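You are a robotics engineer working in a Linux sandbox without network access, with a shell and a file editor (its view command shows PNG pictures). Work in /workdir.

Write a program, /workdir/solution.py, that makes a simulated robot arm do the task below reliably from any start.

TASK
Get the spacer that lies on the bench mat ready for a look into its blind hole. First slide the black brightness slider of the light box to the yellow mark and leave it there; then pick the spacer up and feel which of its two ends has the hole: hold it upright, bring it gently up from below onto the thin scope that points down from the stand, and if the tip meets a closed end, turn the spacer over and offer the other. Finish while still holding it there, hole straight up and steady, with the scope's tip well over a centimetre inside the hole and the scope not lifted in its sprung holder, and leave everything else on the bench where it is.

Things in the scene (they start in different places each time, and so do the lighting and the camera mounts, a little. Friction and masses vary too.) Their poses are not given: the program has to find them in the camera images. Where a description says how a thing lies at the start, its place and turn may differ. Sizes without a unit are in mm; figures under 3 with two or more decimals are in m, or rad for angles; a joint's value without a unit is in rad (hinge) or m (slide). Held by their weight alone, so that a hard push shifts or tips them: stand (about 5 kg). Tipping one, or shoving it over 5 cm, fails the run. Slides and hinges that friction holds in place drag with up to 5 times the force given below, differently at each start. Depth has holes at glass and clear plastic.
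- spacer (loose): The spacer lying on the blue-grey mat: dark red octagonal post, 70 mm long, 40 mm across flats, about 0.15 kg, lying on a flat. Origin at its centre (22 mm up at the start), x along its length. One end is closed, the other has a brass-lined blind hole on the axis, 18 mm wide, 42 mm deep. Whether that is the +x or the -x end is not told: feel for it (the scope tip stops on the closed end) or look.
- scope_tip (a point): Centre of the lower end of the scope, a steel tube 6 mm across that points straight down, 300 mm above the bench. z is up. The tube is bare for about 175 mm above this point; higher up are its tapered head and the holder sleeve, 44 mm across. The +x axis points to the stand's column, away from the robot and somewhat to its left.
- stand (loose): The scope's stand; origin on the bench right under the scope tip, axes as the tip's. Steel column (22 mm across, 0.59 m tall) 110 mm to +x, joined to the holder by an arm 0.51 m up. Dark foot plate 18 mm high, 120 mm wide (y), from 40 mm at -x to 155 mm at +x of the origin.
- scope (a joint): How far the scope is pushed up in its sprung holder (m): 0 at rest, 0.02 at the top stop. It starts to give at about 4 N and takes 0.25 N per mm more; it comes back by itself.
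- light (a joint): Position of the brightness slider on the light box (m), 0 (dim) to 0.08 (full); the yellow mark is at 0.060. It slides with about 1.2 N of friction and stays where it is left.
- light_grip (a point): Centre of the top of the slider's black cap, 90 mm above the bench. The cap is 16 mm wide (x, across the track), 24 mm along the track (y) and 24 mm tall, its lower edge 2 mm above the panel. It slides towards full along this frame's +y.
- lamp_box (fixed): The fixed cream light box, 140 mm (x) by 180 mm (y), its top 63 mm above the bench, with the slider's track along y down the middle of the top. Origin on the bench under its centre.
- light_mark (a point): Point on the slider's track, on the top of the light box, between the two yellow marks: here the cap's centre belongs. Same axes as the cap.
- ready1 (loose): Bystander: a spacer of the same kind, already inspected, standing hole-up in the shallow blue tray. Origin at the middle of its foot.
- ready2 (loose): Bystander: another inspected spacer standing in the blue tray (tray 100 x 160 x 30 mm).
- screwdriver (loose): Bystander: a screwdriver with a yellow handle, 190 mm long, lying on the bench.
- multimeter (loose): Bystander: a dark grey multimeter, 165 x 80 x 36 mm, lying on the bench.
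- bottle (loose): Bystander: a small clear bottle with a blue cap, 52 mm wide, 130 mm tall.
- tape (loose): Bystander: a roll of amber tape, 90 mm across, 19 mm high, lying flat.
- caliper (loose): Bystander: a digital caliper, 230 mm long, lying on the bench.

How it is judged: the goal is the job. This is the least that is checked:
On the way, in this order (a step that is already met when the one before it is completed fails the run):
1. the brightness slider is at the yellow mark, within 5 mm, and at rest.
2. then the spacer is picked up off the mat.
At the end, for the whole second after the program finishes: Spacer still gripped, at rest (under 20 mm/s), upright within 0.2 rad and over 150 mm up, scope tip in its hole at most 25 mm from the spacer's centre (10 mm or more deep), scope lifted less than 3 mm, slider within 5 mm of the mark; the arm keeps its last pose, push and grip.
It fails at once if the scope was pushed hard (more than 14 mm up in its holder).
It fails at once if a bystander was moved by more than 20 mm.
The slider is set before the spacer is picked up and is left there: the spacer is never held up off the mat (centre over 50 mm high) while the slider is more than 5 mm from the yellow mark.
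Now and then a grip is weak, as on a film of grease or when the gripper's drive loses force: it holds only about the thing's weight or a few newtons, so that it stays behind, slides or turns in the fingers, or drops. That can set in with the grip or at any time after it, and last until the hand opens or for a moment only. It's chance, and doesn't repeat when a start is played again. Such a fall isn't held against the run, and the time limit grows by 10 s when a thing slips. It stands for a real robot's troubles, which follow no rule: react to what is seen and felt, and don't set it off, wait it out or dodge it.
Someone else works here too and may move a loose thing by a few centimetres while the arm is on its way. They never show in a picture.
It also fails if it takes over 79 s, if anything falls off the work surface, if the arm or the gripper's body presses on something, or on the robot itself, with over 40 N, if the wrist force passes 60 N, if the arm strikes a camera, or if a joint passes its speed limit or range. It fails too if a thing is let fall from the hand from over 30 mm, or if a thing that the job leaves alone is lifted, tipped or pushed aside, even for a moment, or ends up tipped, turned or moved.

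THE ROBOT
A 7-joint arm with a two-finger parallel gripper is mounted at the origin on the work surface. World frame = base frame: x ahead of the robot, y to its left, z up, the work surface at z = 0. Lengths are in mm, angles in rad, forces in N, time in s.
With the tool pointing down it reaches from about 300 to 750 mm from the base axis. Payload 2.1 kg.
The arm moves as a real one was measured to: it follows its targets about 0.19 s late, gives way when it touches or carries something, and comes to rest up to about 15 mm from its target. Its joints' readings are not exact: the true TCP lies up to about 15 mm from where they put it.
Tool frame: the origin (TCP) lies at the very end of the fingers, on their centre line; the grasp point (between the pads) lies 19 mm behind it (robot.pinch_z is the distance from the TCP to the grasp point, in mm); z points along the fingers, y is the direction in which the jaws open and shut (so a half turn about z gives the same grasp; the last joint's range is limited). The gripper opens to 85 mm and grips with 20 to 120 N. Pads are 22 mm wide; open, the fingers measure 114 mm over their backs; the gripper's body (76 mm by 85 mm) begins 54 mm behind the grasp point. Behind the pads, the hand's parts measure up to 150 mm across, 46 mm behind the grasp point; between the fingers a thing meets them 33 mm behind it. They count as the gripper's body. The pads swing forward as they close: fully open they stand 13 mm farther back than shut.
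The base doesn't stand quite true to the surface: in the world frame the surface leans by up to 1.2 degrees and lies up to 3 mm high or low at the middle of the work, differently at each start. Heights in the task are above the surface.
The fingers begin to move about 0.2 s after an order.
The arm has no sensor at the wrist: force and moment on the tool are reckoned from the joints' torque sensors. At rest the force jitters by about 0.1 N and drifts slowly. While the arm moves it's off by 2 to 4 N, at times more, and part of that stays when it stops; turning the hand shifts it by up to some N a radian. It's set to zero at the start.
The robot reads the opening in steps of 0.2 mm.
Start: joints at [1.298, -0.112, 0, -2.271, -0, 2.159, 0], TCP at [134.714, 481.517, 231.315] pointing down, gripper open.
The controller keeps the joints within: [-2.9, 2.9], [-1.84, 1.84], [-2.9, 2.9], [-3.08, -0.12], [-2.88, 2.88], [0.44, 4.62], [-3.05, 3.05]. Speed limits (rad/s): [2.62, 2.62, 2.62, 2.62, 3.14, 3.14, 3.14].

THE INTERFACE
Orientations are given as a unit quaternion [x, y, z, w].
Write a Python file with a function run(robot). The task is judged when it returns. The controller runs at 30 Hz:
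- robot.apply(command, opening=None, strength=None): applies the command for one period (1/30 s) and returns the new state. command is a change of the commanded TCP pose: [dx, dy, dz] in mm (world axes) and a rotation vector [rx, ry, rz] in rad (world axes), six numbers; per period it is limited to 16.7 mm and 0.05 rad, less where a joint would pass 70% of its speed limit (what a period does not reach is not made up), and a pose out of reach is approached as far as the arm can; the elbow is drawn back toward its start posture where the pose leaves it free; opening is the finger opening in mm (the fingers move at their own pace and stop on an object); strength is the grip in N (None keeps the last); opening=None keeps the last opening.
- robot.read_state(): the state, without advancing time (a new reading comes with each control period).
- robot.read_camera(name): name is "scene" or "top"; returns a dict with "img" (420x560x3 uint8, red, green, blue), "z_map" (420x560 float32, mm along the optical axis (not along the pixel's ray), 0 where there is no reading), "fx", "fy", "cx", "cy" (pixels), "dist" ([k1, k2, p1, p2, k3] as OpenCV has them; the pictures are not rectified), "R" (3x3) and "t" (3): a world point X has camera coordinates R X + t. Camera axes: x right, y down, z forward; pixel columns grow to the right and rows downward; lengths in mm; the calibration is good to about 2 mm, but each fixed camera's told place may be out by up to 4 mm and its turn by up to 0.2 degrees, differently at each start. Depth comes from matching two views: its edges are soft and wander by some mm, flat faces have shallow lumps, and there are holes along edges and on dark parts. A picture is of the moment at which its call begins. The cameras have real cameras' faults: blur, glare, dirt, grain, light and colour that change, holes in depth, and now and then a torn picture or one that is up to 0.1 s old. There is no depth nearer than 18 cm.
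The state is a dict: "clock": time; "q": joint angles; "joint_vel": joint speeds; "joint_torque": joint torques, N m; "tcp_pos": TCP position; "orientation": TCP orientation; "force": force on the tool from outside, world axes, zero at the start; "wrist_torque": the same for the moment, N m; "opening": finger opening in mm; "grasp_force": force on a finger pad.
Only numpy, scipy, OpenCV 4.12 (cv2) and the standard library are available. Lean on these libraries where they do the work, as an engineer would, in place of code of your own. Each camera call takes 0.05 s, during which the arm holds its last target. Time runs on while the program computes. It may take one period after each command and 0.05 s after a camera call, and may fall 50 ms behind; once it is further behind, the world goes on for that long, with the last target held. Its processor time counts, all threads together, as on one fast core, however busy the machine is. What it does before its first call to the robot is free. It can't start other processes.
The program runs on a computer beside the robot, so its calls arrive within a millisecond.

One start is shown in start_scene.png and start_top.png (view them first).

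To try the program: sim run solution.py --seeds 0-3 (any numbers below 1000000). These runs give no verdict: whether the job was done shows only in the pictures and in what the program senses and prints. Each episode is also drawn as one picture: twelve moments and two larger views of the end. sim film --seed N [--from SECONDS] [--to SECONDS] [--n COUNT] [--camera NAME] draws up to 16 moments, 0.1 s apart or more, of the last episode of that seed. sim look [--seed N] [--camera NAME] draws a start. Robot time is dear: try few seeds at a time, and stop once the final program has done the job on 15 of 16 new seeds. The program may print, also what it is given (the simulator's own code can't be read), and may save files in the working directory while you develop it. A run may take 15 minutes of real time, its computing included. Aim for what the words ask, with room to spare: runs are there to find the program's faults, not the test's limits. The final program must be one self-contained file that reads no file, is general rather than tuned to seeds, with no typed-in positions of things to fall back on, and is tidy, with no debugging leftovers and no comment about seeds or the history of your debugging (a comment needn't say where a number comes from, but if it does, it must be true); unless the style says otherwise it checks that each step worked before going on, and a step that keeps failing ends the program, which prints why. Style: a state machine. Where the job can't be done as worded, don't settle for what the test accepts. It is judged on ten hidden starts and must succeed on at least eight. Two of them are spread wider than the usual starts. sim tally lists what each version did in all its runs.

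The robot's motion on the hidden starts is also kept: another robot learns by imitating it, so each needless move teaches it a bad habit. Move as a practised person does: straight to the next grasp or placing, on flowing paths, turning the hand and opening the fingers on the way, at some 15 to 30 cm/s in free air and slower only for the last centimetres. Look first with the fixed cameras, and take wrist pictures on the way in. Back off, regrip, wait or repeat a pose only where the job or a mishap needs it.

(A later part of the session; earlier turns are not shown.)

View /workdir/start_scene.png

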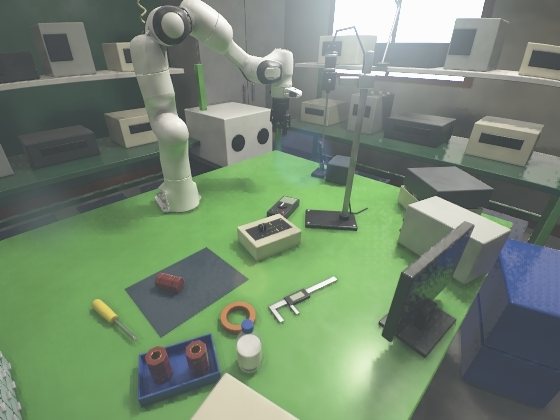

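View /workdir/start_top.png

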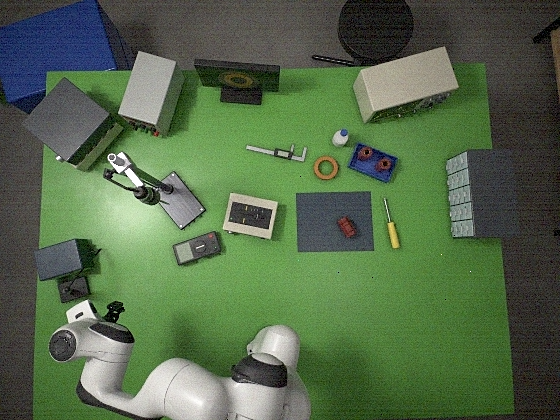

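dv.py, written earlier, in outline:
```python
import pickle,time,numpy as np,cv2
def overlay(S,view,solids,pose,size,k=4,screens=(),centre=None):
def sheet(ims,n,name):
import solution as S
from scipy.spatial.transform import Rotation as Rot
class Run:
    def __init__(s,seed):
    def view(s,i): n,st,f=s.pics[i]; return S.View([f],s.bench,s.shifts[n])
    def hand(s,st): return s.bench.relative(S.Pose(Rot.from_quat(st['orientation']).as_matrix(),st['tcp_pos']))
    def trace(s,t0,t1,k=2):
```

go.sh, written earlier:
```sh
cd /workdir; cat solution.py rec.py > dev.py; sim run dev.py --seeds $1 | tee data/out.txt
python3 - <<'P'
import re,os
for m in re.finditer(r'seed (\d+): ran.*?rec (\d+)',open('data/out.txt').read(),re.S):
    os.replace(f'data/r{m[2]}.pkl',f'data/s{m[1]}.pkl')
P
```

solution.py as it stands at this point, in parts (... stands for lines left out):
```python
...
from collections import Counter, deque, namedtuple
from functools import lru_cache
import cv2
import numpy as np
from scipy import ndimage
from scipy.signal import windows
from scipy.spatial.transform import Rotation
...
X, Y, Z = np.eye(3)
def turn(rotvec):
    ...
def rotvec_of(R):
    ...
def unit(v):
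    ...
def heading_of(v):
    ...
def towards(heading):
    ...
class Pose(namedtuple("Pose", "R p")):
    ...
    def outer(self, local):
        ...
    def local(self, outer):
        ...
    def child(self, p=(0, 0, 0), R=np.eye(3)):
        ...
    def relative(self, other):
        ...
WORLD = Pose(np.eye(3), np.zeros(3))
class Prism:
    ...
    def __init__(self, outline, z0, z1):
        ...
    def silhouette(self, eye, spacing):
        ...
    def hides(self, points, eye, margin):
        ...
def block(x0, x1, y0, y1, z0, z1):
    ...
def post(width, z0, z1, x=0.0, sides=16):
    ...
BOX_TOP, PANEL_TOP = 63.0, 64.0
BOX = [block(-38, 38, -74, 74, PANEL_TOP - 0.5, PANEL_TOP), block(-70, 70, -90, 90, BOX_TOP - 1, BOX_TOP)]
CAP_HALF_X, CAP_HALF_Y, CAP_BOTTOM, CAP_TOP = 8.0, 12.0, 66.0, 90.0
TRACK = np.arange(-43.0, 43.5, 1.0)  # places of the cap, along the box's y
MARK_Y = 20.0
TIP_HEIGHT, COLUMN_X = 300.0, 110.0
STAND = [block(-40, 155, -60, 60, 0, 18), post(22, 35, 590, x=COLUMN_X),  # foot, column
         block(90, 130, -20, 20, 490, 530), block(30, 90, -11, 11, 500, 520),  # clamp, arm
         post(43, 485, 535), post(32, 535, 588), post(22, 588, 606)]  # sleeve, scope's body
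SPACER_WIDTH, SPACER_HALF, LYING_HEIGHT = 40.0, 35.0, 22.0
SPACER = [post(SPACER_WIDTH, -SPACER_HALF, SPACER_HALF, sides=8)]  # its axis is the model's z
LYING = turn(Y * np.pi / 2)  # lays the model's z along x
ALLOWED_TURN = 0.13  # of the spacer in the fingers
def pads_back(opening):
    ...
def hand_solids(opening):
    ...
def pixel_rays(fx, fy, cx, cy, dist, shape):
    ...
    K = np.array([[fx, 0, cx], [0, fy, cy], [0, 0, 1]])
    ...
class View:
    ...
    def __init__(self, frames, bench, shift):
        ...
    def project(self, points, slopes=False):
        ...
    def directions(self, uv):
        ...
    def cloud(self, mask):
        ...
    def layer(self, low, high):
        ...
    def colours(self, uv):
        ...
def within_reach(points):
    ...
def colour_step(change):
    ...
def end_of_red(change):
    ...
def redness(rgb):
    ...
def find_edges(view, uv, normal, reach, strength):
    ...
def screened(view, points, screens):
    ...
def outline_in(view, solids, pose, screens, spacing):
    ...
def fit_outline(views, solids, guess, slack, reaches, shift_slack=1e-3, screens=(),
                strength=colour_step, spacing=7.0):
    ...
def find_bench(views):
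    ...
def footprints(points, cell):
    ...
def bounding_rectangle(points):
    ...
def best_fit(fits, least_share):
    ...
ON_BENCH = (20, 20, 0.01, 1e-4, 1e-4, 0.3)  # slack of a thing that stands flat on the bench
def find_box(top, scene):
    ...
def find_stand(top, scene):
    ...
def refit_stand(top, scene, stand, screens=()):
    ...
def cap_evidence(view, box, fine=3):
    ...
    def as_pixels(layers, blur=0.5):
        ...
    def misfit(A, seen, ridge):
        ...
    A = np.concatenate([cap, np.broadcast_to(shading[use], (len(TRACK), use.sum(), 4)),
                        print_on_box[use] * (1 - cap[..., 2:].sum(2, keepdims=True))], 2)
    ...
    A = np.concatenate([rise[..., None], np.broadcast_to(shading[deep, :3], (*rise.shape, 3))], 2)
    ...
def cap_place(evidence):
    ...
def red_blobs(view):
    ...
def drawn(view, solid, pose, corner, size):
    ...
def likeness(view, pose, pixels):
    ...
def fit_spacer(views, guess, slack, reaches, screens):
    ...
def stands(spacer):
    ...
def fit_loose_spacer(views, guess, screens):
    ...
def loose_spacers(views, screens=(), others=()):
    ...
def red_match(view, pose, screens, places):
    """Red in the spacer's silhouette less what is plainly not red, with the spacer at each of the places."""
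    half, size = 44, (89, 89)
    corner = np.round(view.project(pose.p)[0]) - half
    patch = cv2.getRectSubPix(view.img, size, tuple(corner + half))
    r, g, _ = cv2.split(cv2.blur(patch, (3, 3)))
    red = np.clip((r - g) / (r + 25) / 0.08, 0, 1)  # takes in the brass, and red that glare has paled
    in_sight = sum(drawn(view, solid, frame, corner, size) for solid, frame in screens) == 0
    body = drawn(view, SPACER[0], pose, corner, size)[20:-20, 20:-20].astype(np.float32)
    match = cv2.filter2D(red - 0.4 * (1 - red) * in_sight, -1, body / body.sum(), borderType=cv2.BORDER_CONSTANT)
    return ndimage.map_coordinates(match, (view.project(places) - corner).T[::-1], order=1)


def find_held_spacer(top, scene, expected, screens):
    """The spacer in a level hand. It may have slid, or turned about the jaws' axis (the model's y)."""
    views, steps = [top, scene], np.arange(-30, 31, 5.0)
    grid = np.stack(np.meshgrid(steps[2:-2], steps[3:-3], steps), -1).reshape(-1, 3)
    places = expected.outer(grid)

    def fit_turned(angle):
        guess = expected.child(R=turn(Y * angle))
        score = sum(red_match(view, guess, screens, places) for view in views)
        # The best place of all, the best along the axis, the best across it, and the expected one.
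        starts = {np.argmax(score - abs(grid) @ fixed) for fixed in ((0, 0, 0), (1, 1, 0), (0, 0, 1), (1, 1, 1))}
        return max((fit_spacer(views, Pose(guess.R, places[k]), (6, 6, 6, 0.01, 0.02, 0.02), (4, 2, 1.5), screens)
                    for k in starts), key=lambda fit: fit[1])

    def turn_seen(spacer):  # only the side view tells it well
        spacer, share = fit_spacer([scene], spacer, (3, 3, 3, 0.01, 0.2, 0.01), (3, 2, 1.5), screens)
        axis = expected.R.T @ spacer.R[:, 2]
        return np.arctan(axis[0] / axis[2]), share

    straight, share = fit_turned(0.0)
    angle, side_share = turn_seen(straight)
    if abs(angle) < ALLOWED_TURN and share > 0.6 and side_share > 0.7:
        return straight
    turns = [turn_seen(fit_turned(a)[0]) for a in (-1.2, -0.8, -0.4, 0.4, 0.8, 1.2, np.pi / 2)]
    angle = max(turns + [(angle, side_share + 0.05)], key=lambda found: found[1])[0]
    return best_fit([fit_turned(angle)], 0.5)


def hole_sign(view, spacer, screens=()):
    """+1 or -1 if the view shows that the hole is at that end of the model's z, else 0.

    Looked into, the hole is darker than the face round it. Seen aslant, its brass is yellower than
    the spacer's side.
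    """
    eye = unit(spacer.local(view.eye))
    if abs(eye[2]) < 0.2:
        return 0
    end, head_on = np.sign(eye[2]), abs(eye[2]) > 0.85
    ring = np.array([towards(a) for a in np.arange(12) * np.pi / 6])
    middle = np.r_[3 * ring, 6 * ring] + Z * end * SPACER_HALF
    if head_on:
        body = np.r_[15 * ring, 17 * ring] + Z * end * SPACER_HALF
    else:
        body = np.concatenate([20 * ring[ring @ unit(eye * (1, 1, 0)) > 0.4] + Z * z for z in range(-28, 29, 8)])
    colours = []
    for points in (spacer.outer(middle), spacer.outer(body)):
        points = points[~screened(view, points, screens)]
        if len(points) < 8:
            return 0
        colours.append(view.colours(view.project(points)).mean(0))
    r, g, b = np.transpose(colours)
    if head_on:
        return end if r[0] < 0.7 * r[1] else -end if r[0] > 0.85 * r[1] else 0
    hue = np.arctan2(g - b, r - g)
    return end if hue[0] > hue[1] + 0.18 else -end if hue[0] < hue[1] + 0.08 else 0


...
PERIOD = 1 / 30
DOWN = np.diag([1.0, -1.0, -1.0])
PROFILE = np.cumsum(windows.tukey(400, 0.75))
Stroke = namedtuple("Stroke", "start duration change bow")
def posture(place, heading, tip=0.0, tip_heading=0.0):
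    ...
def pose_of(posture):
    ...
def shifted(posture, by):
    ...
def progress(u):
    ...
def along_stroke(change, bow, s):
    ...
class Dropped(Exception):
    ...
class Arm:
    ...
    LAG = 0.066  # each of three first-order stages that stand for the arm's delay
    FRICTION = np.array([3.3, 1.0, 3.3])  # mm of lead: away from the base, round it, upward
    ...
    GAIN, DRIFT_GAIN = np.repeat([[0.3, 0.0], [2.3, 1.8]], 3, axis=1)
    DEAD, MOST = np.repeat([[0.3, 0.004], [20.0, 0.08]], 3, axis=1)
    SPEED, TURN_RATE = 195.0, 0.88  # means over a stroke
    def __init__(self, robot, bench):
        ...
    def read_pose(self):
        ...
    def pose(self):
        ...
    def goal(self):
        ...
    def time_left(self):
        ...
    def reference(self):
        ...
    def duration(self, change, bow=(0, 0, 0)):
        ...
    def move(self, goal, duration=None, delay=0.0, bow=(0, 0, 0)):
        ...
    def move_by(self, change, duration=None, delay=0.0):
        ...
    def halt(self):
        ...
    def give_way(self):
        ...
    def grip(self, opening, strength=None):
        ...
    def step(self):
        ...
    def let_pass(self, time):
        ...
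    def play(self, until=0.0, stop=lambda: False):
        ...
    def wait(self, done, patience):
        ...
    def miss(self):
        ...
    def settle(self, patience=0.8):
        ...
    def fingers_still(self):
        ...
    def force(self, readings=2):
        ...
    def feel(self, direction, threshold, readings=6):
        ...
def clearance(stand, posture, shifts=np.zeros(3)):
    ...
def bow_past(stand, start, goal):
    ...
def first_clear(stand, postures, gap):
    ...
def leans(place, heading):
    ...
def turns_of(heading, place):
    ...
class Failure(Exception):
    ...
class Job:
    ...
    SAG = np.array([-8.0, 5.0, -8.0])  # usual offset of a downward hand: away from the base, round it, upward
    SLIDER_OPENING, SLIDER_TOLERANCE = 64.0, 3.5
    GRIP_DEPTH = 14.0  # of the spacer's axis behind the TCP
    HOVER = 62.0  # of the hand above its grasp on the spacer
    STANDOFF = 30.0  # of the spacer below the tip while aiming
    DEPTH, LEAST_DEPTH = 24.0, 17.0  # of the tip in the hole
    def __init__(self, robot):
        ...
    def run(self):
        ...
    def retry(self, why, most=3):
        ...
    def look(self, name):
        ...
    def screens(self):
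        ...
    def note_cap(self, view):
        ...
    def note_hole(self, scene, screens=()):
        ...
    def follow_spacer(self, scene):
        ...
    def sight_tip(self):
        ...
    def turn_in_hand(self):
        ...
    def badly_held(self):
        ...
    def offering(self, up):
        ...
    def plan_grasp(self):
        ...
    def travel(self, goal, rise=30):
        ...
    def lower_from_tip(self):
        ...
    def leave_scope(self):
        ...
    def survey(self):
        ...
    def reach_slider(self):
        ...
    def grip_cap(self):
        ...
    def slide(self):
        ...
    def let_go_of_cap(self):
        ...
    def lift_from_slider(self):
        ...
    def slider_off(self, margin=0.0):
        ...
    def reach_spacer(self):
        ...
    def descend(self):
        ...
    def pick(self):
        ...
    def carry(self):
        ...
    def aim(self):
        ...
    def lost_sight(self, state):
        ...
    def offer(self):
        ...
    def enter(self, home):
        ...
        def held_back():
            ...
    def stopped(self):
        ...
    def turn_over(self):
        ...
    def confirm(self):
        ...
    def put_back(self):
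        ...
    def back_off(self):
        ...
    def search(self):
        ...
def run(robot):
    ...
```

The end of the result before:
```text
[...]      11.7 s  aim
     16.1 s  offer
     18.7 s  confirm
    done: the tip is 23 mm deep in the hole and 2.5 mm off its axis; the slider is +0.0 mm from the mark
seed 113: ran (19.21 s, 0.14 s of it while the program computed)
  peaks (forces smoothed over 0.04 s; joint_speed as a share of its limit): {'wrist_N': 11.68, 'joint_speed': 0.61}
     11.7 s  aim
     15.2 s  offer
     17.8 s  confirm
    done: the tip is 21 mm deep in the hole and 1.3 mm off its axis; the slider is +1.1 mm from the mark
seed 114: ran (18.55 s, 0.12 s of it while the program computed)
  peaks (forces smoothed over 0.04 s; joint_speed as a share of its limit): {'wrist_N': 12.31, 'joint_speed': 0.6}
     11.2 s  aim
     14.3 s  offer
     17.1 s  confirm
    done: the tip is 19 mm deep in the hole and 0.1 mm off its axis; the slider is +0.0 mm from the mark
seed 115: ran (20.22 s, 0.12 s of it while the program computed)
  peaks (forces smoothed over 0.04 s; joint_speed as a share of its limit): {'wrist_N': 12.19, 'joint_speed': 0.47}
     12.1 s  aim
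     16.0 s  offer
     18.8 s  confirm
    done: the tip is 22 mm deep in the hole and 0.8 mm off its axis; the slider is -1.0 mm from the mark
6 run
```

```bash
cd /workdir && sim run solution.py --seeds 116-120 | tee data/f2.txt | grep -vE "s  (survey|reach_slider|grip_cap|slide|reach_spacer|descend|pick|carry)$|drawn|printed"
```

```text
seed 116: ran (19.83 s, 0.13 s of it while the program computed)
  peaks (forces smoothed over 0.04 s; joint_speed as a share of its limit): {'wrist_N': 12.84, 'joint_speed': 0.36}
     11.7 s  aim
     15.5 s  offer
     18.4 s  confirm
    done: the tip is 24 mm deep in the hole and 1.3 mm off its axis; the slider is +1.0 mm from the mark
seed 117: ran (18.98 s, 0.12 s of it while the program computed)
  peaks (forces smoothed over 0.04 s; joint_speed as a share of its limit): {'wrist_N': 13.61, 'joint_speed': 0.61}; upsets: ['spacer was moved 29 mm at 3.2 s']
     11.2 s  aim
     14.8 s  offer
     17.6 s  confirm
    done: the tip is 23 mm deep in the hole and 2.6 mm off its axis; the slider is +1.2 mm from the mark
seed 118: ran (32.13 s, 0.37 s of it while the program computed)
  peaks (forces smoothed over 0.04 s; joint_speed as a share of its limit): {'wrist_N': 11.94, 'joint_speed': 0.64}; upsets: ['spacer was moved 15 mm at 3.6 s']
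     11.5 s  aim
             the spacer has shifted in the fingers
     15.3 s  put_back
     20.5 s  search
     24.5 s  aim
     27.9 s  offer
     30.7 s  confirm
    done: the tip is 26 mm deep in the hole and 3.1 mm off its axis; the slider is +1.1 mm from the mark
seed 119: ran (33.6 s, 0.3 s of it while the program computed)
  peaks (forces smoothed over 0.04 s; joint_speed as a share of its limit): {'wrist_N': 12.94, 'joint_speed': 0.55}; upsets: ['spacer was moved 27 mm at 3.6 s']
     11.0 s  aim
     14.5 s  offer
     17.1 s  confirm
             the spacer has shifted in the fingers
     17.3 s  put_back
     22.8 s  search
     26.1 s  aim
     29.5 s  offer
     32.2 s  confirm
    done: the tip is 23 mm deep in the hole and 2.2 mm off its axis; the slider is +1.0 mm from the mark
seed 120: ran (24.22 s, 0.12 s of it while the program computed)
  peaks (forces smoothed over 0.04 s; joint_speed as a share of its limit): {'wrist_N': 13.12, 'joint_speed': 0.47}
     10.9 s  aim
     14.1 s  offer
     16.0 s  stopped
             the tip met a closed end
     16.0 s  turn_over
     16.3 s  aim
     20.0 s  offer
     22.8 s  confirm
    done: the tip is 23 mm deep in the hole and 1.2 mm off its axis; the slider is +3.0 mm from the mark
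5 run
```

```bash
cd /workdir && sim film --seed 118 --from 15.0 --to 15.3 --n 1 --camera scene;  sim film --seed 119 --from 17.1 --to 17.3 --n 1 --camera scene; sim film --seed 118 --from 27.7 --to 27.9 --n 1 --camera scene; sim film --seed 119 --from 14.3 --to 14.5 --n 1 --camera scene; python3 -c "
import cv2,glob,os
for f in sorted(glob.glob('pics/part_*'),key=os.path.getmtime)[-4:]: print(f,cv2.imread(f).shape)"
```

```text
picture: /workdir/pics/part_3_118.png
picture: /workdir/pics/part_4_119.png
picture: /workdir/pics/part_5_118.png
picture: /workdir/pics/part_6_119.png
pics/part_3_118.png (450, 1200, 3)
pics/part_4_119.png (450, 1200, 3)
pics/part_5_118.png (450, 1200, 3)
pics/part_6_119.png (450, 1200, 3)
```

```bash
cd /workdir && python3 -c "
import cv2,numpy as np
ims=[cv2.resize(cv2.imread('pics/part_%s.png'%n)[110:260,290:440],None,fx=4,fy=4,interpolation=cv2.INTER_CUBIC) for n in ('3_118','5_118','6_119','4_119')]
cv2.imwrite('pics/a.png',np.vstack([np.hstack(ims[:2]),np.hstack(ims[2:])]))"
```

View /workdir/pics/a.png

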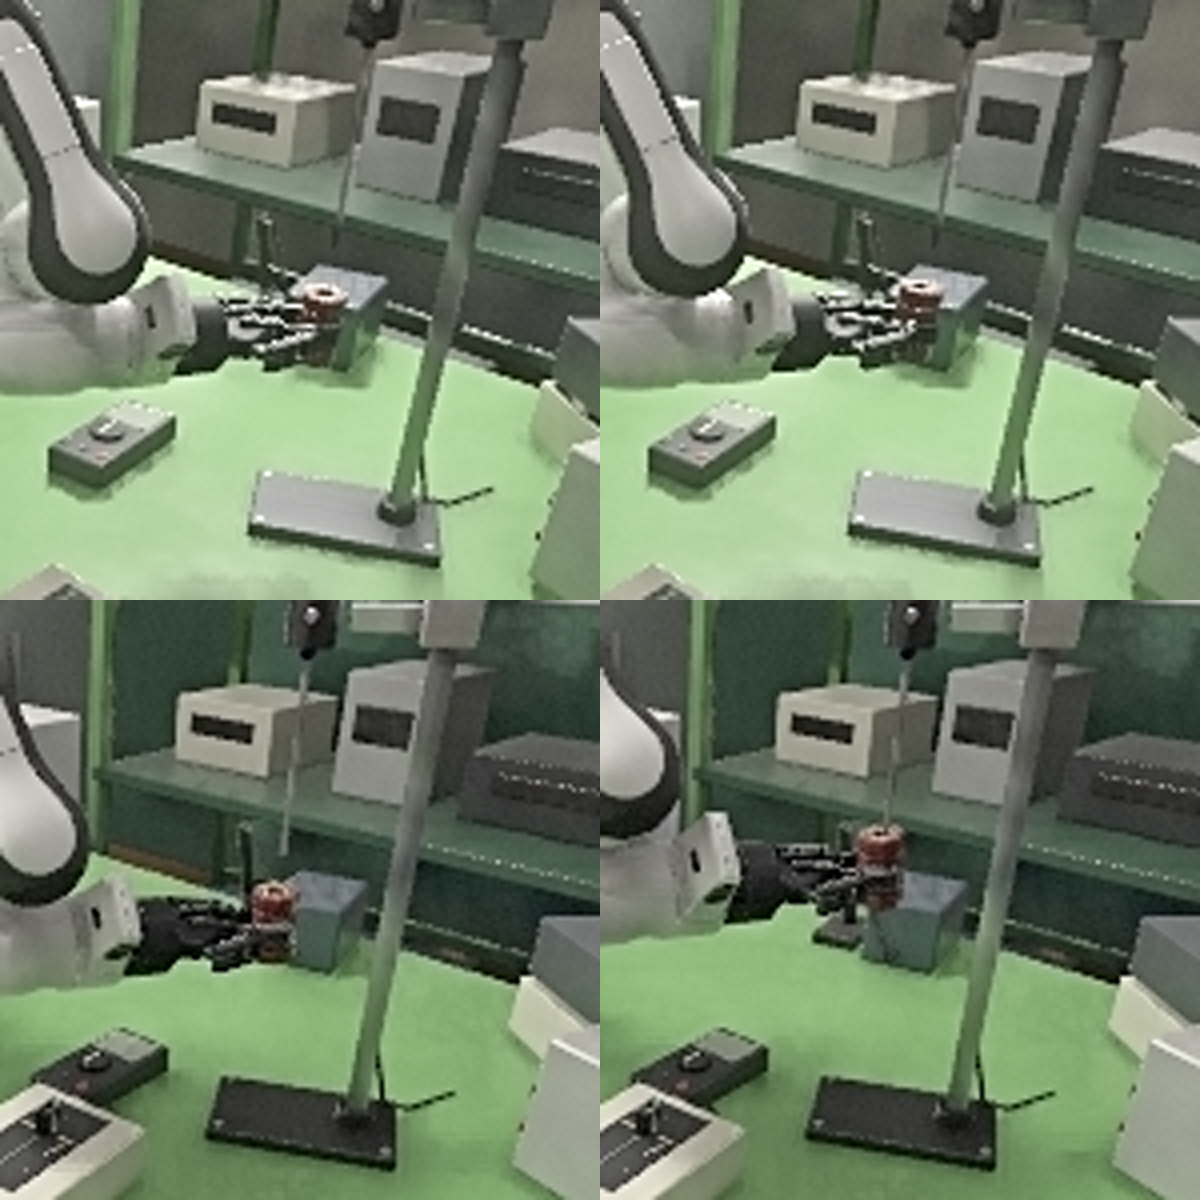

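```bash
cd /workdir && cat > inj2.py <<'P'


def put_back(self):
    for _ in range(3): self.sight_tip(); self.arm.step()
    return None
Job.put_back=put_back
P
sed -e 's/cat solution.py rec.py/cat solution.py inj2.py rec.py/' go.sh > goj.sh; bash goj.sh 118,119 | grep -vE "s  (survey|reach_slider|grip_cap|slide|reach_spacer|descend|pick|carry)$|drawn|printed"
cat > v5.py <<'P'
from dv import *
import sys
ims=[]
for seed in (118,119):
    r=Run(seed)
    for i,(n,st,f) in enumerate(r.pics[:-1]):
        h=r.hand(st)
        if abs(h.R[2,2])<.1 and n=='top':
            vs=[r.view(i),r.view(i+1)]; scr=[(s,h) for s in S.hand_solids(st['opening'])]
            stand=S.refit_stand(*vs,r.stand,scr); scr+=[(s,stand) for s in S.STAND[1:]]
            exp=h.child(-14*S.Z,S.LYING)
            ref,sh=max((S.fit_spacer(vs,h.child((dx,0,dz),S.LYING),(6,6,6,.01,.02,.02),(4,2,1.5),scr) for dx in(-8,0,8) for dz in(-10,-18)),key=lambda f:f[1])
            t,ss=S.fit_spacer(vs[1:],ref,(3,3,3,.01,.2,.01),(3,2,1.5),scr); ax=exp.R.T@t.R[:,2]
            sp=S.find_held_spacer(*vs,exp,scr)
            print(seed,i,h.local(ref.p),'%.2f side %.2f ang %.2f'%(sh,ss,ax[0]/ax[2]),'->',sp and (h.local(sp.p),(exp.R.T@sp.R[:,2])[0].round(2)))
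            if len(ims)<8 or seed==119 and len(ims)<20:
              for v in vs:
                for p in (ref,sp or ref): ims.append(overlay(S,v,S.SPACER,p,(300,260),6,scr,centre=exp.p))
sheet(ims,4,'a')
P
python3 v5.py
```

View /workdir/pics/a.png

```text
seed 118: ran (19.46 s, 0.12 s of it while the program computed)
  peaks (forces smoothed over 0.04 s; joint_speed as a share of its limit): {'wrist_N': 11.96, 'joint_speed': 0.56}; upsets: ['spacer was moved 15 mm at 3.5 s']
     11.5 s  aim
          way [ 1.7 -1.4 45.8] in hand [-11.2  -3.4 -11.7] turn 0.01 top 1.0 off [-10.    6.  -12.3]
     15.1 s  offer
     18.0 s  confirm
          way [  0.5   2.1 -23.9] in hand [ -9.4  -1.8 -12.6] turn 0.01 top 1.0 off [-10.    6.  -12.3]
    done: the tip is 24 mm deep in the hole and 2.2 mm off its axis; the slider is +2.0 mm from the mark
    rec 525432
seed 119: ran (18.49 s, 0.09 s of it while the program computed)
  peaks (forces smoothed over 0.04 s; joint_speed as a share of its limit): {'wrist_N': 12.91, 'joint_speed': 0.56}; upsets: ['spacer was moved 27 mm at 3.6 s']
     11.0 s  aim
          way [ 2.4  1.  35.8] in hand [ -0.6  -2.6 -14. ] turn 0.00 top 1.0 off [-11.2   4.4  -6.7]
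     14.4 s  offer
     17.1 s  confirm
          way [  1.7   1.6 -22.9] in hand [ -0.   -1.7 -14.5] turn -0.01 top 1.0 off [-11.2   4.4  -6.7]
    done: the tip is 23 mm deep in the hole and 2.3 mm off its axis; the slider is +1.8 mm from the mark
    rec 535875
2 run
118 10 [-11.32  -3.58 -11.55] 0.71 side 0.74 ang -0.05 -> (array([-10.76,  -3.29, -11.8 ]), np.float64(-0.01))
118 12 [ -9.5   -1.78 -12.57] 0.84 side 0.84 ang -0.04 -> (array([ -9.51,  -1.79, -12.66]), np.float64(-0.01))
119 10 [ -0.56  -2.55 -13.99] 0.89 side 1.00 ang 0.02 -> (array([ -0.46,  -2.52, -14.08]), np.float64(-0.0))
119 12 [ -0.3   -1.59 -14.29] 0.82 side 1.00 ang 0.07 -> (array([ -0.04,  -1.55, -14.62]), np.float64(0.01))
```

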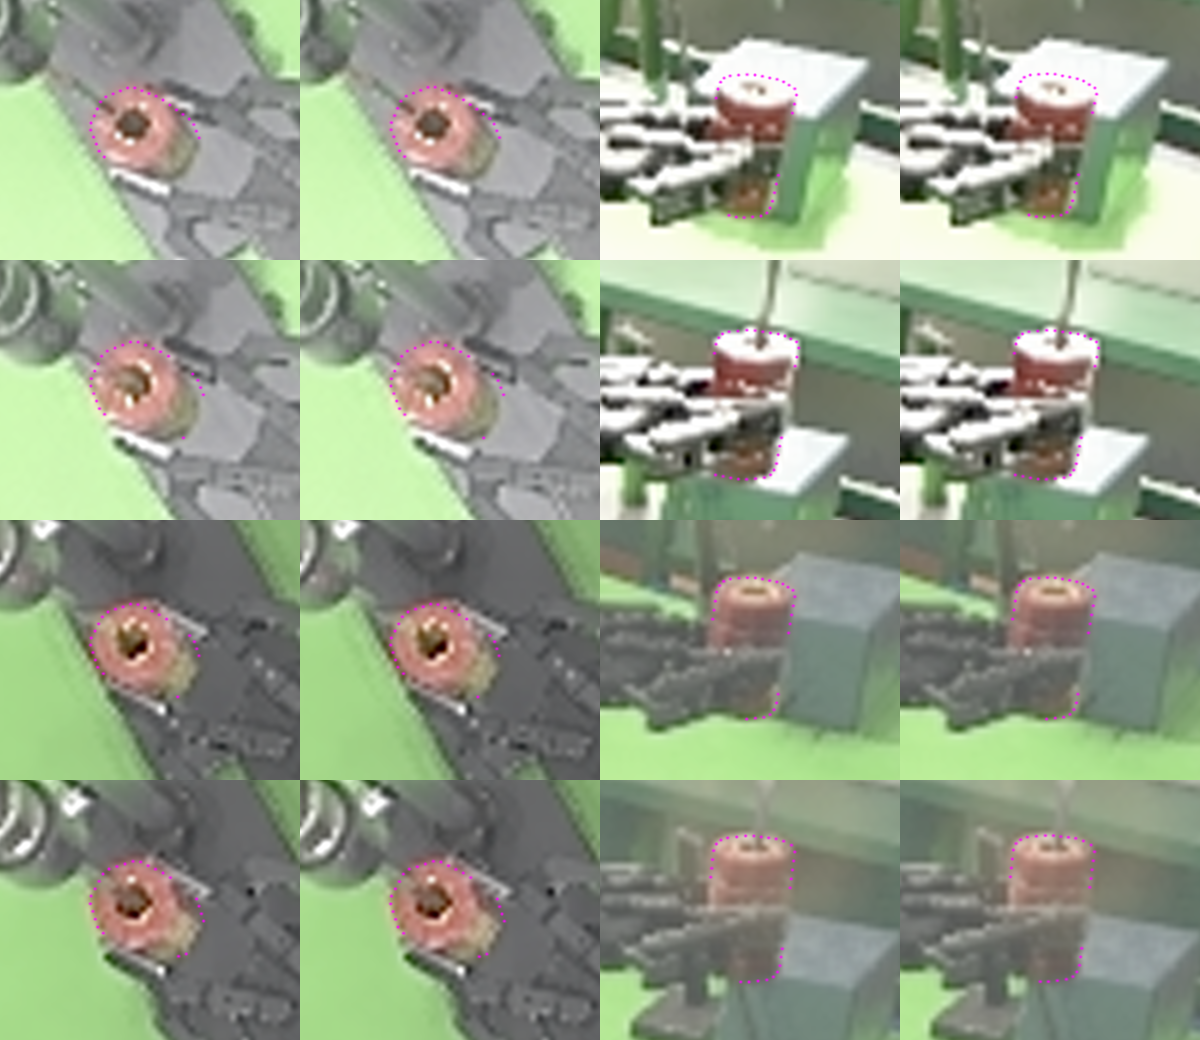

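```bash
cd /workdir && cat > held3.py <<'P'
from dv import *
import sys,copy,pickle,os
frames=[]
for seed in (0,2,3,1,4,5,6,7,8,9,10,11,12,105,118,119):
    r=Run(seed)
    for i,(n,st,f) in enumerate(r.pics[:-1]):
        h=r.hand(st)
        if abs(h.R[2,2])<.1 and n=='top' and r.pics[i+1][0]=='scene' and 35<st['opening']<44:
            vs=[r.view(i),r.view(i+1)]; scr=[(s,h) for s in S.hand_solids(40)]+[(s,r.stand) for s in S.STAND[1:]]
            S.refit_stand(*vs,r.stand,scr[:4])
            ref,sh=max((S.fit_spacer(vs,h.child((dx,0,dz),S.LYING),(6,6,6,.01,.02,.02),(4,2,1.5,1.5),scr) for dx in(-8,0,8) for dz in(-10,-18)),key=lambda f:f[1])
            frames.append((seed,vs,scr,h,ref,sh))
rng=np.random.default_rng(0)
from collections import Counter
res={}
for seed,vs0,scr,h,ref,sh in frames:
    for th in (0,)*10+(.2,-.2,.3,-.3,.6,-.6,1.1,-1.1):
        vs=[copy.copy(v) for v in vs0]
        for v in vs: v.img=np.clip(v.img*rng.uniform(.9,1.12)+cv2.GaussianBlur(rng.normal(0,7,v.img.shape).astype(np.float32),(0,0),.6),0,255).astype(np.float32)
        d=rng.uniform(-1,1,3)*(8,6,6)
        hh=S.Pose(h.R,h.p+rng.normal(0,1,3)); scr2=[(s,hh) for s,_ in scr[:4]]+scr[4:]
        exp=S.Pose(h.R@S.LYING@S.turn(S.Y*th),ref.p+h.R@d)
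        sp=S.find_held_spacer(*vs,exp,scr2); c=res.setdefault(abs(th),Counter()); c['n']+=1
        if sp is None: c['none']+=1; continue
        turned=abs((exp.R.T@sp.R[:,2])[0])>S.ALLOWED_TURN
        c['alarm']+=turned; c['off']+=np.linalg.norm(sp.p-ref.p)>4
        c['angle wrong']+=np.linalg.norm(np.cross(sp.R[:,2],ref.R[:,2]))>.2
        if th==0 and turned: c['s%d'%seed]+=1
for k,c in res.items(): print(k,{a:int(b) for a,b in c.items()})
P
python3 held3.py
python3 - <<'P'
s=open('solution.py').read()
old=s[s.index("    turns = [turn_seen(fit_turned(a)[0])"):s.index("def hole_sign")]
new='''    turns = [angle] + [turn_seen(fit_turned(a)[0])[0] for a in (-1.2, -0.8, -0.4, 0.4, 0.8, 1.2, np.pi / 2)]
    turned, turned_share = max(map(fit_turned, turns), key=lambda fit: fit[1])
    return best_fit([(turned, turned_share) if turned_share > share + 0.05 else (straight, share)], 0.5)


'''
open('solution.py','w').write(s.replace(old,new))
P
python3 held3.py
```

```text
0 {'n': 390, 'alarm': 24, 'off': 50, 'angle wrong': 21, 's0': 1, 's2': 2, 's1': 2, 's5': 5, 's9': 1, 's10': 5, 's11': 1, 's118': 5, 's119': 2}
0.2 {'n': 78, 'alarm': 47, 'off': 44, 'angle wrong': 26}
0.3 {'n': 78, 'alarm': 52, 'off': 47, 'angle wrong': 40}
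0.6 {'n': 78, 'alarm': 62, 'off': 46, 'angle wrong': 41}
1.1 {'n': 78, 'alarm': 53, 'off': 46, 'angle wrong': 45}
0 {'n': 390, 'alarm': 25, 'off': 49, 'angle wrong': 23, 's0': 1, 's2': 1, 's1': 2, 's5': 6, 's9': 2, 's10': 6, 's11': 1, 's118': 4, 's119': 2}
0.2 {'n': 78, 'alarm': 39, 'off': 53, 'angle wrong': 30}
0.3 {'n': 78, 'alarm': 41, 'off': 60, 'angle wrong': 55}
0.6 {'n': 78, 'alarm': 59, 'off': 38, 'angle wrong': 36}
1.1 {'n': 78, 'alarm': 55, 'off': 50, 'angle wrong': 46}
```

```bash
cd /workdir && sed -i 's/rng.normal(0,7,/rng.normal(0,float(sys.argv[1]),/' held3.py && python3 held3.py 0.01; python3 held3.py 3; sed -i 's/  \(if th==0 and turned\)/  if th==0 and len(sys.argv)>2 and (turned or np.linalg.norm(sp.p-ref.p)>4): print(seed,h.R.T@(sp.p-ref.p),(exp.R.T@sp.R[:,2])[0].round(2),[round(S.fit_spacer([v],p,(.01,)*3+(1e-4,)*3,(1.5,),scr2)[1],2) for p in (sp,ref) for v in vs])\n        \1/' held3.py; python3 held3.py 7 v | head -50
```

```text
0 {'n': 390, 'alarm': 8, 'off': 11, 'angle wrong': 7, 's9': 6, 's118': 2}
0.2 {'n': 78, 'alarm': 41, 'off': 40, 'angle wrong': 22}
0.3 {'n': 78, 'alarm': 58, 'off': 34, 'angle wrong': 32}
0.6 {'n': 78, 'alarm': 73, 'off': 20, 'angle wrong': 18}
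1.1 {'n': 78, 'alarm': 72, 'off': 23, 'angle wrong': 20}
0 {'n': 390, 'alarm': 10, 'off': 19, 'angle wrong': 10, 's5': 5, 's9': 2, 's118': 3}
0.2 {'n': 78, 'alarm': 42, 'off': 45, 'angle wrong': 27}
0.3 {'n': 78, 'alarm': 50, 'off': 45, 'angle wrong': 42}
0.6 {'n': 78, 'alarm': 65, 'off': 28, 'angle wrong': 25}
1.1 {'n': 78, 'alarm': 64, 'off': 34, 'angle wrong': 30}
0 [ 0.08 -2.56 -4.32] 0.3 [np.float64(0.93), np.float64(0.76), np.float64(0.5), np.float64(0.61)]
2 [-4.72  0.2   1.14] 0.0 [np.float64(0.8), np.float64(0.74), np.float64(0.8), np.float64(0.74)]
2 [-3.08  0.96  2.54] 0.01 [np.float64(0.64), np.float64(0.91), np.float64(0.55), np.float64(0.46)]
2 [ 3.37  1.13 -9.79] -0.34 [np.float64(0.79), np.float64(0.88), np.float64(0.57), np.float64(0.56)]
1 [ 5.57 -0.14 -2.99] -0.01 [np.float64(0.65), np.float64(1.0), np.float64(0.57), np.float64(0.51)]
1 [ 4.78  0.98 -2.04] 0.0 [np.float64(0.73), np.float64(0.91), np.float64(0.71), np.float64(0.62)]
1 [ 6.55  1.49 -0.41] 0.02 [np.float64(0.58), np.float64(0.88), np.float64(0.56), np.float64(0.65)]
1 [ 9.14  0.97 -9.28] -0.26 [np.float64(0.96), np.float64(0.88), np.float64(0.86), np.float64(0.5)]
1 [-3.5   0.95 -8.4 ] -0.37 [np.float64(0.83), np.float64(0.88), np.float64(0.73), np.float64(0.68)]
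5 [ 7.32 -0.28  0.32] 0.02 [np.float64(0.65), np.float64(0.85), np.float64(0.61), np.float64(0.66)]
5 [ 8.28 -0.07 -0.01] 0.01 [np.float64(0.62), np.float64(0.76), np.float64(0.66), np.float64(0.63)]
5 [-0.43 -1.06 -8.34] 0.97 [np.float64(0.83), np.float64(0.82), np.float64(0.54), np.float64(0.72)]
5 [7.73 0.61 0.55] 0.01 [np.float64(0.76), np.float64(0.82), np.float64(0.71), np.float64(0.83)]
5 [-4.17 -0.26  2.88] -0.01 [np.float64(0.66), np.float64(0.7), np.float64(0.55), np.float64(0.56)]
5 [ -1.11  -0.8  -13.28] 0.73 [np.float64(0.86), np.float64(0.81), np.float64(0.5), np.float64(0.53)]
5 [ 1.73 -0.97 -7.2 ] 0.24 [np.float64(0.89), np.float64(0.82), np.float64(0.79), np.float64(0.67)]
5 [ -8.01  -1.08 -14.98] 0.73 [np.float64(0.67), np.float64(1.0), np.float64(0.44), np.float64(0.64)]
5 [-4.71 -0.59  0.1 ] -0.0 [np.float64(0.74), np.float64(0.84), np.float64(0.81), np.float64(0.69)]
5 [  0.76  -1.22 -14.12] 0.77 [np.float64(1.0), np.float64(0.79), np.float64(0.56), np.float64(0.67)]
5 [  1.88  -0.06 -10.79] 0.65 [np.float64(0.96), np.float64(0.74), np.float64(0.72), np.float64(0.67)]
5 [-3.81  1.55  0.1 ] -0.0 [np.float64(0.65), np.float64(0.77), np.float64(0.76), np.float64(0.68)]
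6 [3.71 2.82 2.  ] -0.0 [np.float64(0.7), np.float64(0.82), np.float64(0.76), np.float64(0.72)]
6 [ 3.98 -1.13  0.17] 0.01 [np.float64(0.78), np.float64(0.76), np.float64(0.62), np.float64(0.79)]
6 [-2.72 -0.67 -5.98] 0.23 [np.float64(0.89), np.float64(0.87), np.float64(0.66), np.float64(0.64)]
8 [3.61 5.88 5.48] -0.01 [np.float64(0.6), np.float64(0.94), np.float64(0.41), np.float64(0.91)]
8 [0.05 3.98 4.61] 0.01 [np.float64(0.62), np.float64(0.91), np.float64(0.46), np.float64(0.91)]
8 [0.24 1.3  8.28] 0.0 [np.float64(0.58), np.float64(0.68), np.float64(0.56), np.float64(0.73)]
9 [3.87 2.49 1.29] -0.0 [np.float64(0.59), np.float64(0.74), np.float64(0.46), np.float64(0.57)]
9 [ -7.8   -1.94 -12.84] -1.0 [np.float64(0.79), np.float64(0.73), np.float64(0.67), np.float64(0.46)]
9 [3.98 0.85 1.35] 0.0 [np.float64(0.5), np.float64(0.78), np.float64(0.6), np.float64(0.6)]
9 [ -6.89  -3.61 -12.54] -1.0 [np.float64(0.88), np.float64(0.81), np.float64(0.65), np.float64(0.51)]
9 [-18.15  -2.61 -14.58] -0.97 [np.float64(0.88), np.float64(0.64), np.float64(0.55), np.float64(0.56)]
10 [3.16 3.49 2.55] -0.01 [np.float64(0.52), np.float64(0.81), np.float64(0.5), np.float64(0.78)]
10 [-15.69  -0.68 -16.75] 0.98 [np.float64(0.73), np.float64(0.96), np.float64(0.71), np.float64(0.74)]
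10 [2.08 4.04 5.25] -0.02 [np.float64(0.49), np.float64(0.81), np.float64(0.55), np.float64(0.83)]
10 [-0.59 -0.44 -2.57] 0.14 [np.float64(0.86), np.float64(0.88), np.float64(0.83), np.float64(0.89)]
10 [-2.39 -1.3   3.29] 0.0 [np.float64(0.59), np.float64(0.85), np.float64(0.59), np.float64(0.74)]
10 [ -0.66   3.97 -14.36] -0.73 [np.float64(0.96), np.float64(0.79), np.float64(0.69), np.float64(0.57)]
10 [ 2.76  0.04 -5.27] -0.43 [np.float64(0.62), np.float64(0.85), np.float64(0.68), np.float64(0.54)]
10 [ -3.39   2.03 -12.01] -0.77 [np.float64(0.96), np.float64(0.69), np.float64(0.59), np.float64(0.62)]
10 [-4.3  -1.04  0.44] -0.01 [np.float64(0.77), np.float64(0.76), np.float64(0.77), np.float64(0.74)]
10 [  6.85   0.02 -16.85] -0.77 [np.float64(0.9), np.float64(0.76), np.float64(0.57), np.float64(0.54)]
11 [-0.43  0.47  9.86] 0.3 [np.float64(0.88), np.float64(0.66), np.float64(0.69), np.float64(0.7)]
12 [-0.38 -3.44  2.88] 0.0 [np.float64(0.66), np.float64(0.86), np.float64(0.55), np.float64(0.79)]
12 [-1.89 -3.83  0.56] 0.0 [np.float64(0.63), np.float64(0.97), np.float64(0.64), np.float64(0.94)]
118 [  0.07   1.81 -12.94] -0.74 [np.float64(0.79), np.float64(0.95), np.float64(0.66), np.float64(0.56)]
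118 [-6.14  4.64 -1.99] 0.77 [np.float64(0.69), np.float64(0.86), np.float64(0.76), np.float64(0.67)]
118 [  0.26   2.52 -12.87] -0.67 [np.float64(0.95), np.float64(0.79), np.float64(0.64), np.float64(0.38)]
118 [ -0.5    0.72 -11.85] -0.71 [np.float64(0.85), np.float64(0.88), np.float64(0.71), np.float64(0.52)]
119 [16.18  1.52 -2.08] 0.01 [np.float64(0.84), np.float64(0.7), np.float64(0.61), np.float64(0.76)]
```

```bash
cd /workdir && cp solution.py sol_v11.py && python3 - <<'P'
s=open('solution.py').read()
old=s[s.index("    match = cv2.filter2D("):s.index("def hole_sign")]
new='''    side_on = 2 * SPACER_HALF * SPACER_WIDTH * (view.K[0, 0] / np.linalg.norm(pose.p - view.eye)) ** 2
    match = cv2.filter2D(red - PEN * (1 - red) * in_sight, -1, body / side_on, borderType=cv2.BORDER_CONSTANT)
    return ndimage.map_coordinates(match, (view.project(places) - corner).T[::-1], order=1)


import os
LAM,PEN,BONUS=eval(os.environ.get('PAR','1,.4,.05'))
def find_held_spacer(top, scene, expected, screens):
    """The spacer in a level hand. It may have slid, or turned about the jaws' axis (the model's y)."""
    views, steps = [top, scene], np.arange(-30, 31, 5.0)
    grid = np.stack(np.meshgrid(steps[2:-2], steps[3:-3], steps), -1).reshape(-1, 3)
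    places = expected.outer(grid)

    def fit_from(guess):
        spacer, share = fit_spacer(views, guess, (6, 6, 6, 0.01, 0.02, 0.02), (4, 2, 1.5), screens)
        return share + LAM * sum(red_match(view, spacer, screens, spacer.p)[0] for view in views), spacer, share

    def fit_turned(angle):
        guess = expected.child(R=turn(Y * angle))
        score = sum(red_match(view, guess, screens, places) for view in views)
        # The best place of all, the best along the axis, the best across it, and the expected one.
        starts = {np.argmax(score - abs(grid) @ fixed) for fixed in ((0, 0, 0), (1, 1, 0), (0, 0, 1), (1, 1, 1))}
        return max((fit_from(Pose(guess.R, places[k])) for k in starts), key=lambda fit: fit[0])

    def turn_seen(spacer):  # only the side view tells it well
        spacer, share = fit_spacer([scene], spacer, (3, 3, 3, 0.01, 0.2, 0.01), (3, 2, 1.5), screens)
        axis = expected.R.T @ spacer.R[:, 2]
        return np.arctan(axis[0] / axis[2]), share

    merit, spacer, share = fit_turned(0.0)
    angle, side_share = turn_seen(spacer)
    if abs(angle) > ALLOWED_TURN or share < 0.6 or side_share < 0.7:
        turns = [angle] + [turn_seen(fit_turned(a)[1])[0] for a in (-1.2, -0.8, -0.4, 0.4, 0.8, 1.2, np.pi / 2)]
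        merit, spacer, share = max((merit + BONUS, spacer, share), *map(fit_turned, turns), key=lambda fit: fit[0])
    return spacer if share > 0.5 else None


'''
open('solution.py','w').write(s.replace(old,new))
P
nproc; for p in 1,.4,.05 2,.4,.1 4,.4,.1 2,.15,.1 4,.15,.15 2,.8,.1; do (PAR=$p OMP_NUM_THREADS=1 python3 held3.py 3 > /tmp/o_$p.txt &) ; done; sleep 5; while pgrep -f held3.py >/dev/null; do sleep 2; done; tail -n 6 /tmp/o_*
```

```text
4
==> /tmp/o_1,.4,.05.txt <==
0 {'n': 390, 'alarm': 12, 'off': 15, 'angle wrong': 11, 's0': 1, 's1': 1, 's5': 4, 's9': 2, 's118': 4}
0.2 {'n': 78, 'alarm': 42, 'off': 38, 'angle wrong': 23}
0.3 {'n': 78, 'alarm': 55, 'off': 34, 'angle wrong': 33}
0.6 {'n': 78, 'alarm': 67, 'off': 22, 'angle wrong': 20}
1.1 {'n': 78, 'alarm': 66, 'off': 32, 'angle wrong': 31}

==> /tmp/o_2,.15,.1.txt <==
0 {'n': 390, 'alarm': 8, 'off': 8, 'angle wrong': 5, 's5': 4, 's9': 2, 's118': 1, 's119': 1}
0.2 {'n': 78, 'alarm': 38, 'off': 36, 'angle wrong': 17}
0.3 {'n': 78, 'alarm': 51, 'off': 35, 'angle wrong': 34}
0.6 {'n': 78, 'alarm': 71, 'off': 17, 'angle wrong': 16}
1.1 {'n': 78, 'alarm': 65, 'off': 26, 'angle wrong': 23}

==> /tmp/o_2,.4,.1.txt <==
0 {'n': 390, 'alarm': 10, 'off': 13, 'angle wrong': 9, 's0': 1, 's1': 1, 's5': 4, 's9': 2, 's118': 2}
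0.2 {'n': 78, 'alarm': 35, 'off': 43, 'angle wrong': 23}
0.3 {'n': 78, 'alarm': 49, 'off': 36, 'angle wrong': 36}
0.6 {'n': 78, 'alarm': 65, 'off': 26, 'angle wrong': 25}
1.1 {'n': 78, 'alarm': 66, 'off': 26, 'angle wrong': 25}

==> /tmp/o_2,.8,.1.txt <==
0 {'n': 390, 'alarm': 10, 'off': 14, 'angle wrong': 9, 's5': 4, 's9': 2, 's118': 4}
0.2 {'n': 78, 'alarm': 35, 'off': 48, 'angle wrong': 23}
0.3 {'n': 78, 'alarm': 48, 'off': 40, 'angle wrong': 40}
0.6 {'n': 78, 'alarm': 62, 'off': 32, 'angle wrong': 32}
1.1 {'n': 78, 'alarm': 66, 'off': 32, 'angle wrong': 29}

==> /tmp/o_4,.15,.15.txt <==
0 {'n': 390, 'alarm': 3, 'off': 6, 'angle wrong': 2, 's5': 1, 's9': 2}
0.2 {'n': 78, 'alarm': 33, 'off': 42, 'angle wrong': 22}
0.3 {'n': 78, 'alarm': 46, 'off': 40, 'angle wrong': 39}
0.6 {'n': 78, 'alarm': 70, 'off': 21, 'angle wrong': 19}
1.1 {'n': 78, 'alarm': 65, 'off': 28, 'angle wrong': 24}

==> /tmp/o_4,.4,.1.txt <==
0 {'n': 390, 'alarm': 5, 'off': 7, 'angle wrong': 4, 's5': 2, 's9': 2, 's118': 1}
0.2 {'n': 78, 'alarm': 36, 'off': 43, 'angle wrong': 26}
0.3 {'n': 78, 'alarm': 54, 'off': 37, 'angle wrong': 32}
0.6 {'n': 78, 'alarm': 67, 'off': 29, 'angle wrong': 27}
1.1 {'n': 78, 'alarm': 66, 'off': 32, 'angle wrong': 29}
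```

```bash
cd /workdir && python3 - <<'P'
s=open('solution.py').read()
s=s.replace("LAM,PEN,BONUS=eval","LAM,PEN,BONUS,ALW,GRN=eval")
s=s.replace("    if abs(angle) > ALLOWED_TURN or share < 0.6 or side_share < 0.7:","    if abs(angle) > ALLOWED_TURN or share < 0.6 or side_share < 0.7 or ALW:")
s=s.replace("turns = [angle] + [turn_seen","turns = [angle] + [-.3,.3]*(ALW>0) + [turn_seen")
s=s.replace("red - PEN * (1 - red) * in_sight,","red - PEN * (1 - red) * in_sight - GRN * np.clip((g - r) / (g + 25) / 0.1, 0, 1),")
open('solution.py','w').write(s)
P
rm /tmp/o_*; for p in 4,.05,.15,0,0 4,0,.15,0,.3 4,0,.15,0,.7 4,0,.15,1,.3 4,0,.15,1,.7 4,.1,.15,1,0 8,0,.25,1,.5 4,0,.15,1,1.2; do (PAR=$p OMP_NUM_THREADS=1 python3 held3.py 3 > /tmp/o_$p.txt &) ; done; sleep 5; while pgrep -f held3.py >/dev/null; do sleep 2; done; tail -n 6 /tmp/o_*
```

```text
==> /tmp/o_4,.05,.15,0,0.txt <==
0 {'n': 390, 'alarm': 3, 'off': 5, 'angle wrong': 2, 's5': 1, 's9': 2}
0.2 {'n': 78, 'alarm': 37, 'off': 41, 'angle wrong': 19}
0.3 {'n': 78, 'alarm': 48, 'off': 38, 'angle wrong': 37}
0.6 {'n': 78, 'alarm': 71, 'off': 17, 'angle wrong': 17, 'none': 1}
1.1 {'n': 78, 'alarm': 68, 'off': 21, 'angle wrong': 20}

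==> /tmp/o_4,.1,.15,1,0.txt <==
0 {'n': 390, 'alarm': 74, 'off': 64, 'angle wrong': 56, 's0': 10, 's3': 11, 's1': 4, 's4': 1, 's5': 5, 's6': 20, 's8': 3, 's9': 7, 's10': 7, 's12': 2, 's118': 1, 's119': 3}
0.2 {'n': 78, 'alarm': 47, 'off': 29, 'angle wrong': 10}
0.3 {'n': 78, 'alarm': 58, 'off': 33, 'angle wrong': 28}
0.6 {'n': 78, 'alarm': 75, 'off': 17, 'angle wrong': 17, 'none': 1}
1.1 {'n': 78, 'alarm': 76, 'off': 16, 'angle wrong': 14}

==> /tmp/o_4,0,.15,0,.3.txt <==
0 {'n': 390, 'alarm': 2, 'off': 8, 'angle wrong': 2, 's9': 2}
0.2 {'n': 78, 'alarm': 38, 'off': 40, 'angle wrong': 22}
0.3 {'n': 78, 'alarm': 51, 'off': 36, 'angle wrong': 34}
0.6 {'n': 78, 'alarm': 71, 'off': 24, 'angle wrong': 19, 'none': 1}
1.1 {'n': 78, 'alarm': 66, 'off': 27, 'angle wrong': 23}

==> /tmp/o_4,0,.15,0,.7.txt <==
0 {'n': 390, 'alarm': 4, 'off': 16, 'angle wrong': 4, 'none': 2, 's9': 1, 's118': 3}
0.2 {'n': 78, 'alarm': 35, 'off': 45, 'angle wrong': 24}
0.3 {'n': 78, 'alarm': 53, 'off': 35, 'angle wrong': 31}
0.6 {'n': 78, 'alarm': 66, 'off': 34, 'angle wrong': 29}
1.1 {'n': 78, 'alarm': 66, 'off': 29, 'angle wrong': 21, 'none': 1}

==> /tmp/o_4,0,.15,1,.3.txt <==
0 {'n': 390, 'alarm': 68, 'off': 65, 'angle wrong': 52, 's0': 8, 's3': 12, 's1': 1, 's4': 2, 's5': 4, 's6': 19, 's8': 3, 's9': 7, 's10': 7, 's12': 2, 's118': 2, 's119': 1}
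0.2 {'n': 78, 'alarm': 50, 'off': 29, 'angle wrong': 14}
0.3 {'n': 78, 'alarm': 65, 'off': 24, 'angle wrong': 20}
0.6 {'n': 78, 'alarm': 76, 'off': 23, 'angle wrong': 18, 'none': 1}
1.1 {'n': 78, 'alarm': 78, 'off': 16, 'angle wrong': 11}

==> /tmp/o_4,0,.15,1,.7.txt <==
0 {'n': 390, 'alarm': 97, 'off': 96, 'angle wrong': 85, 's0': 11, 's2': 2, 's3': 12, 's1': 2, 's4': 1, 's5': 12, 's6': 19, 's8': 9, 'none': 2, 's9': 6, 's10': 7, 's12': 3, 's105': 3, 's118': 4, 's119': 6}
0.2 {'n': 78, 'alarm': 51, 'off': 35, 'angle wrong': 17}
0.3 {'n': 78, 'alarm': 64, 'off': 25, 'angle wrong': 22}
0.6 {'n': 78, 'alarm': 75, 'off': 27, 'angle wrong': 23}
1.1 {'n': 78, 'alarm': 78, 'off': 22, 'angle wrong': 16}

==> /tmp/o_4,0,.15,1,1.2.txt <==
0 {'n': 390, 'alarm': 129, 'off': 135, 'angle wrong': 106, 's0': 10, 's2': 4, 's3': 11, 's1': 10, 's4': 3, 's5': 16, 's6': 17, 's8': 15, 'none': 5, 's9': 7, 's10': 8, 's12': 4, 's105': 15, 's118': 2, 's119': 7}
0.2 {'n': 78, 'alarm': 52, 'off': 39, 'angle wrong': 18, 'none': 2}
0.3 {'n': 78, 'alarm': 63, 'off': 30, 'angle wrong': 26, 'none': 1}
0.6 {'n': 78, 'alarm': 75, 'off': 35, 'angle wrong': 32, 'none': 1}
1.1 {'n': 78, 'alarm': 77, 'off': 25, 'angle wrong': 19}

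==> /tmp/o_8,0,.25,1,.5.txt <==
0 {'n': 390, 'alarm': 97, 'off': 95, 'angle wrong': 74, 's0': 9, 's2': 2, 'none': 7, 's3': 11, 's1': 3, 's4': 3, 's5': 8, 's6': 20, 's8': 4, 's9': 8, 's10': 7, 's12': 5, 's105': 5, 's118': 5, 's119': 7}
0.2 {'n': 78, 'alarm': 51, 'off': 35, 'angle wrong': 17, 'none': 1}
0.3 {'n': 78, 'alarm': 63, 'off': 32, 'angle wrong': 26}
0.6 {'n': 78, 'alarm': 75, 'off': 28, 'angle wrong': 22, 'none': 2}
1.1 {'n': 78, 'alarm': 77, 'off': 23, 'angle wrong': 15, 'none': 1}
```

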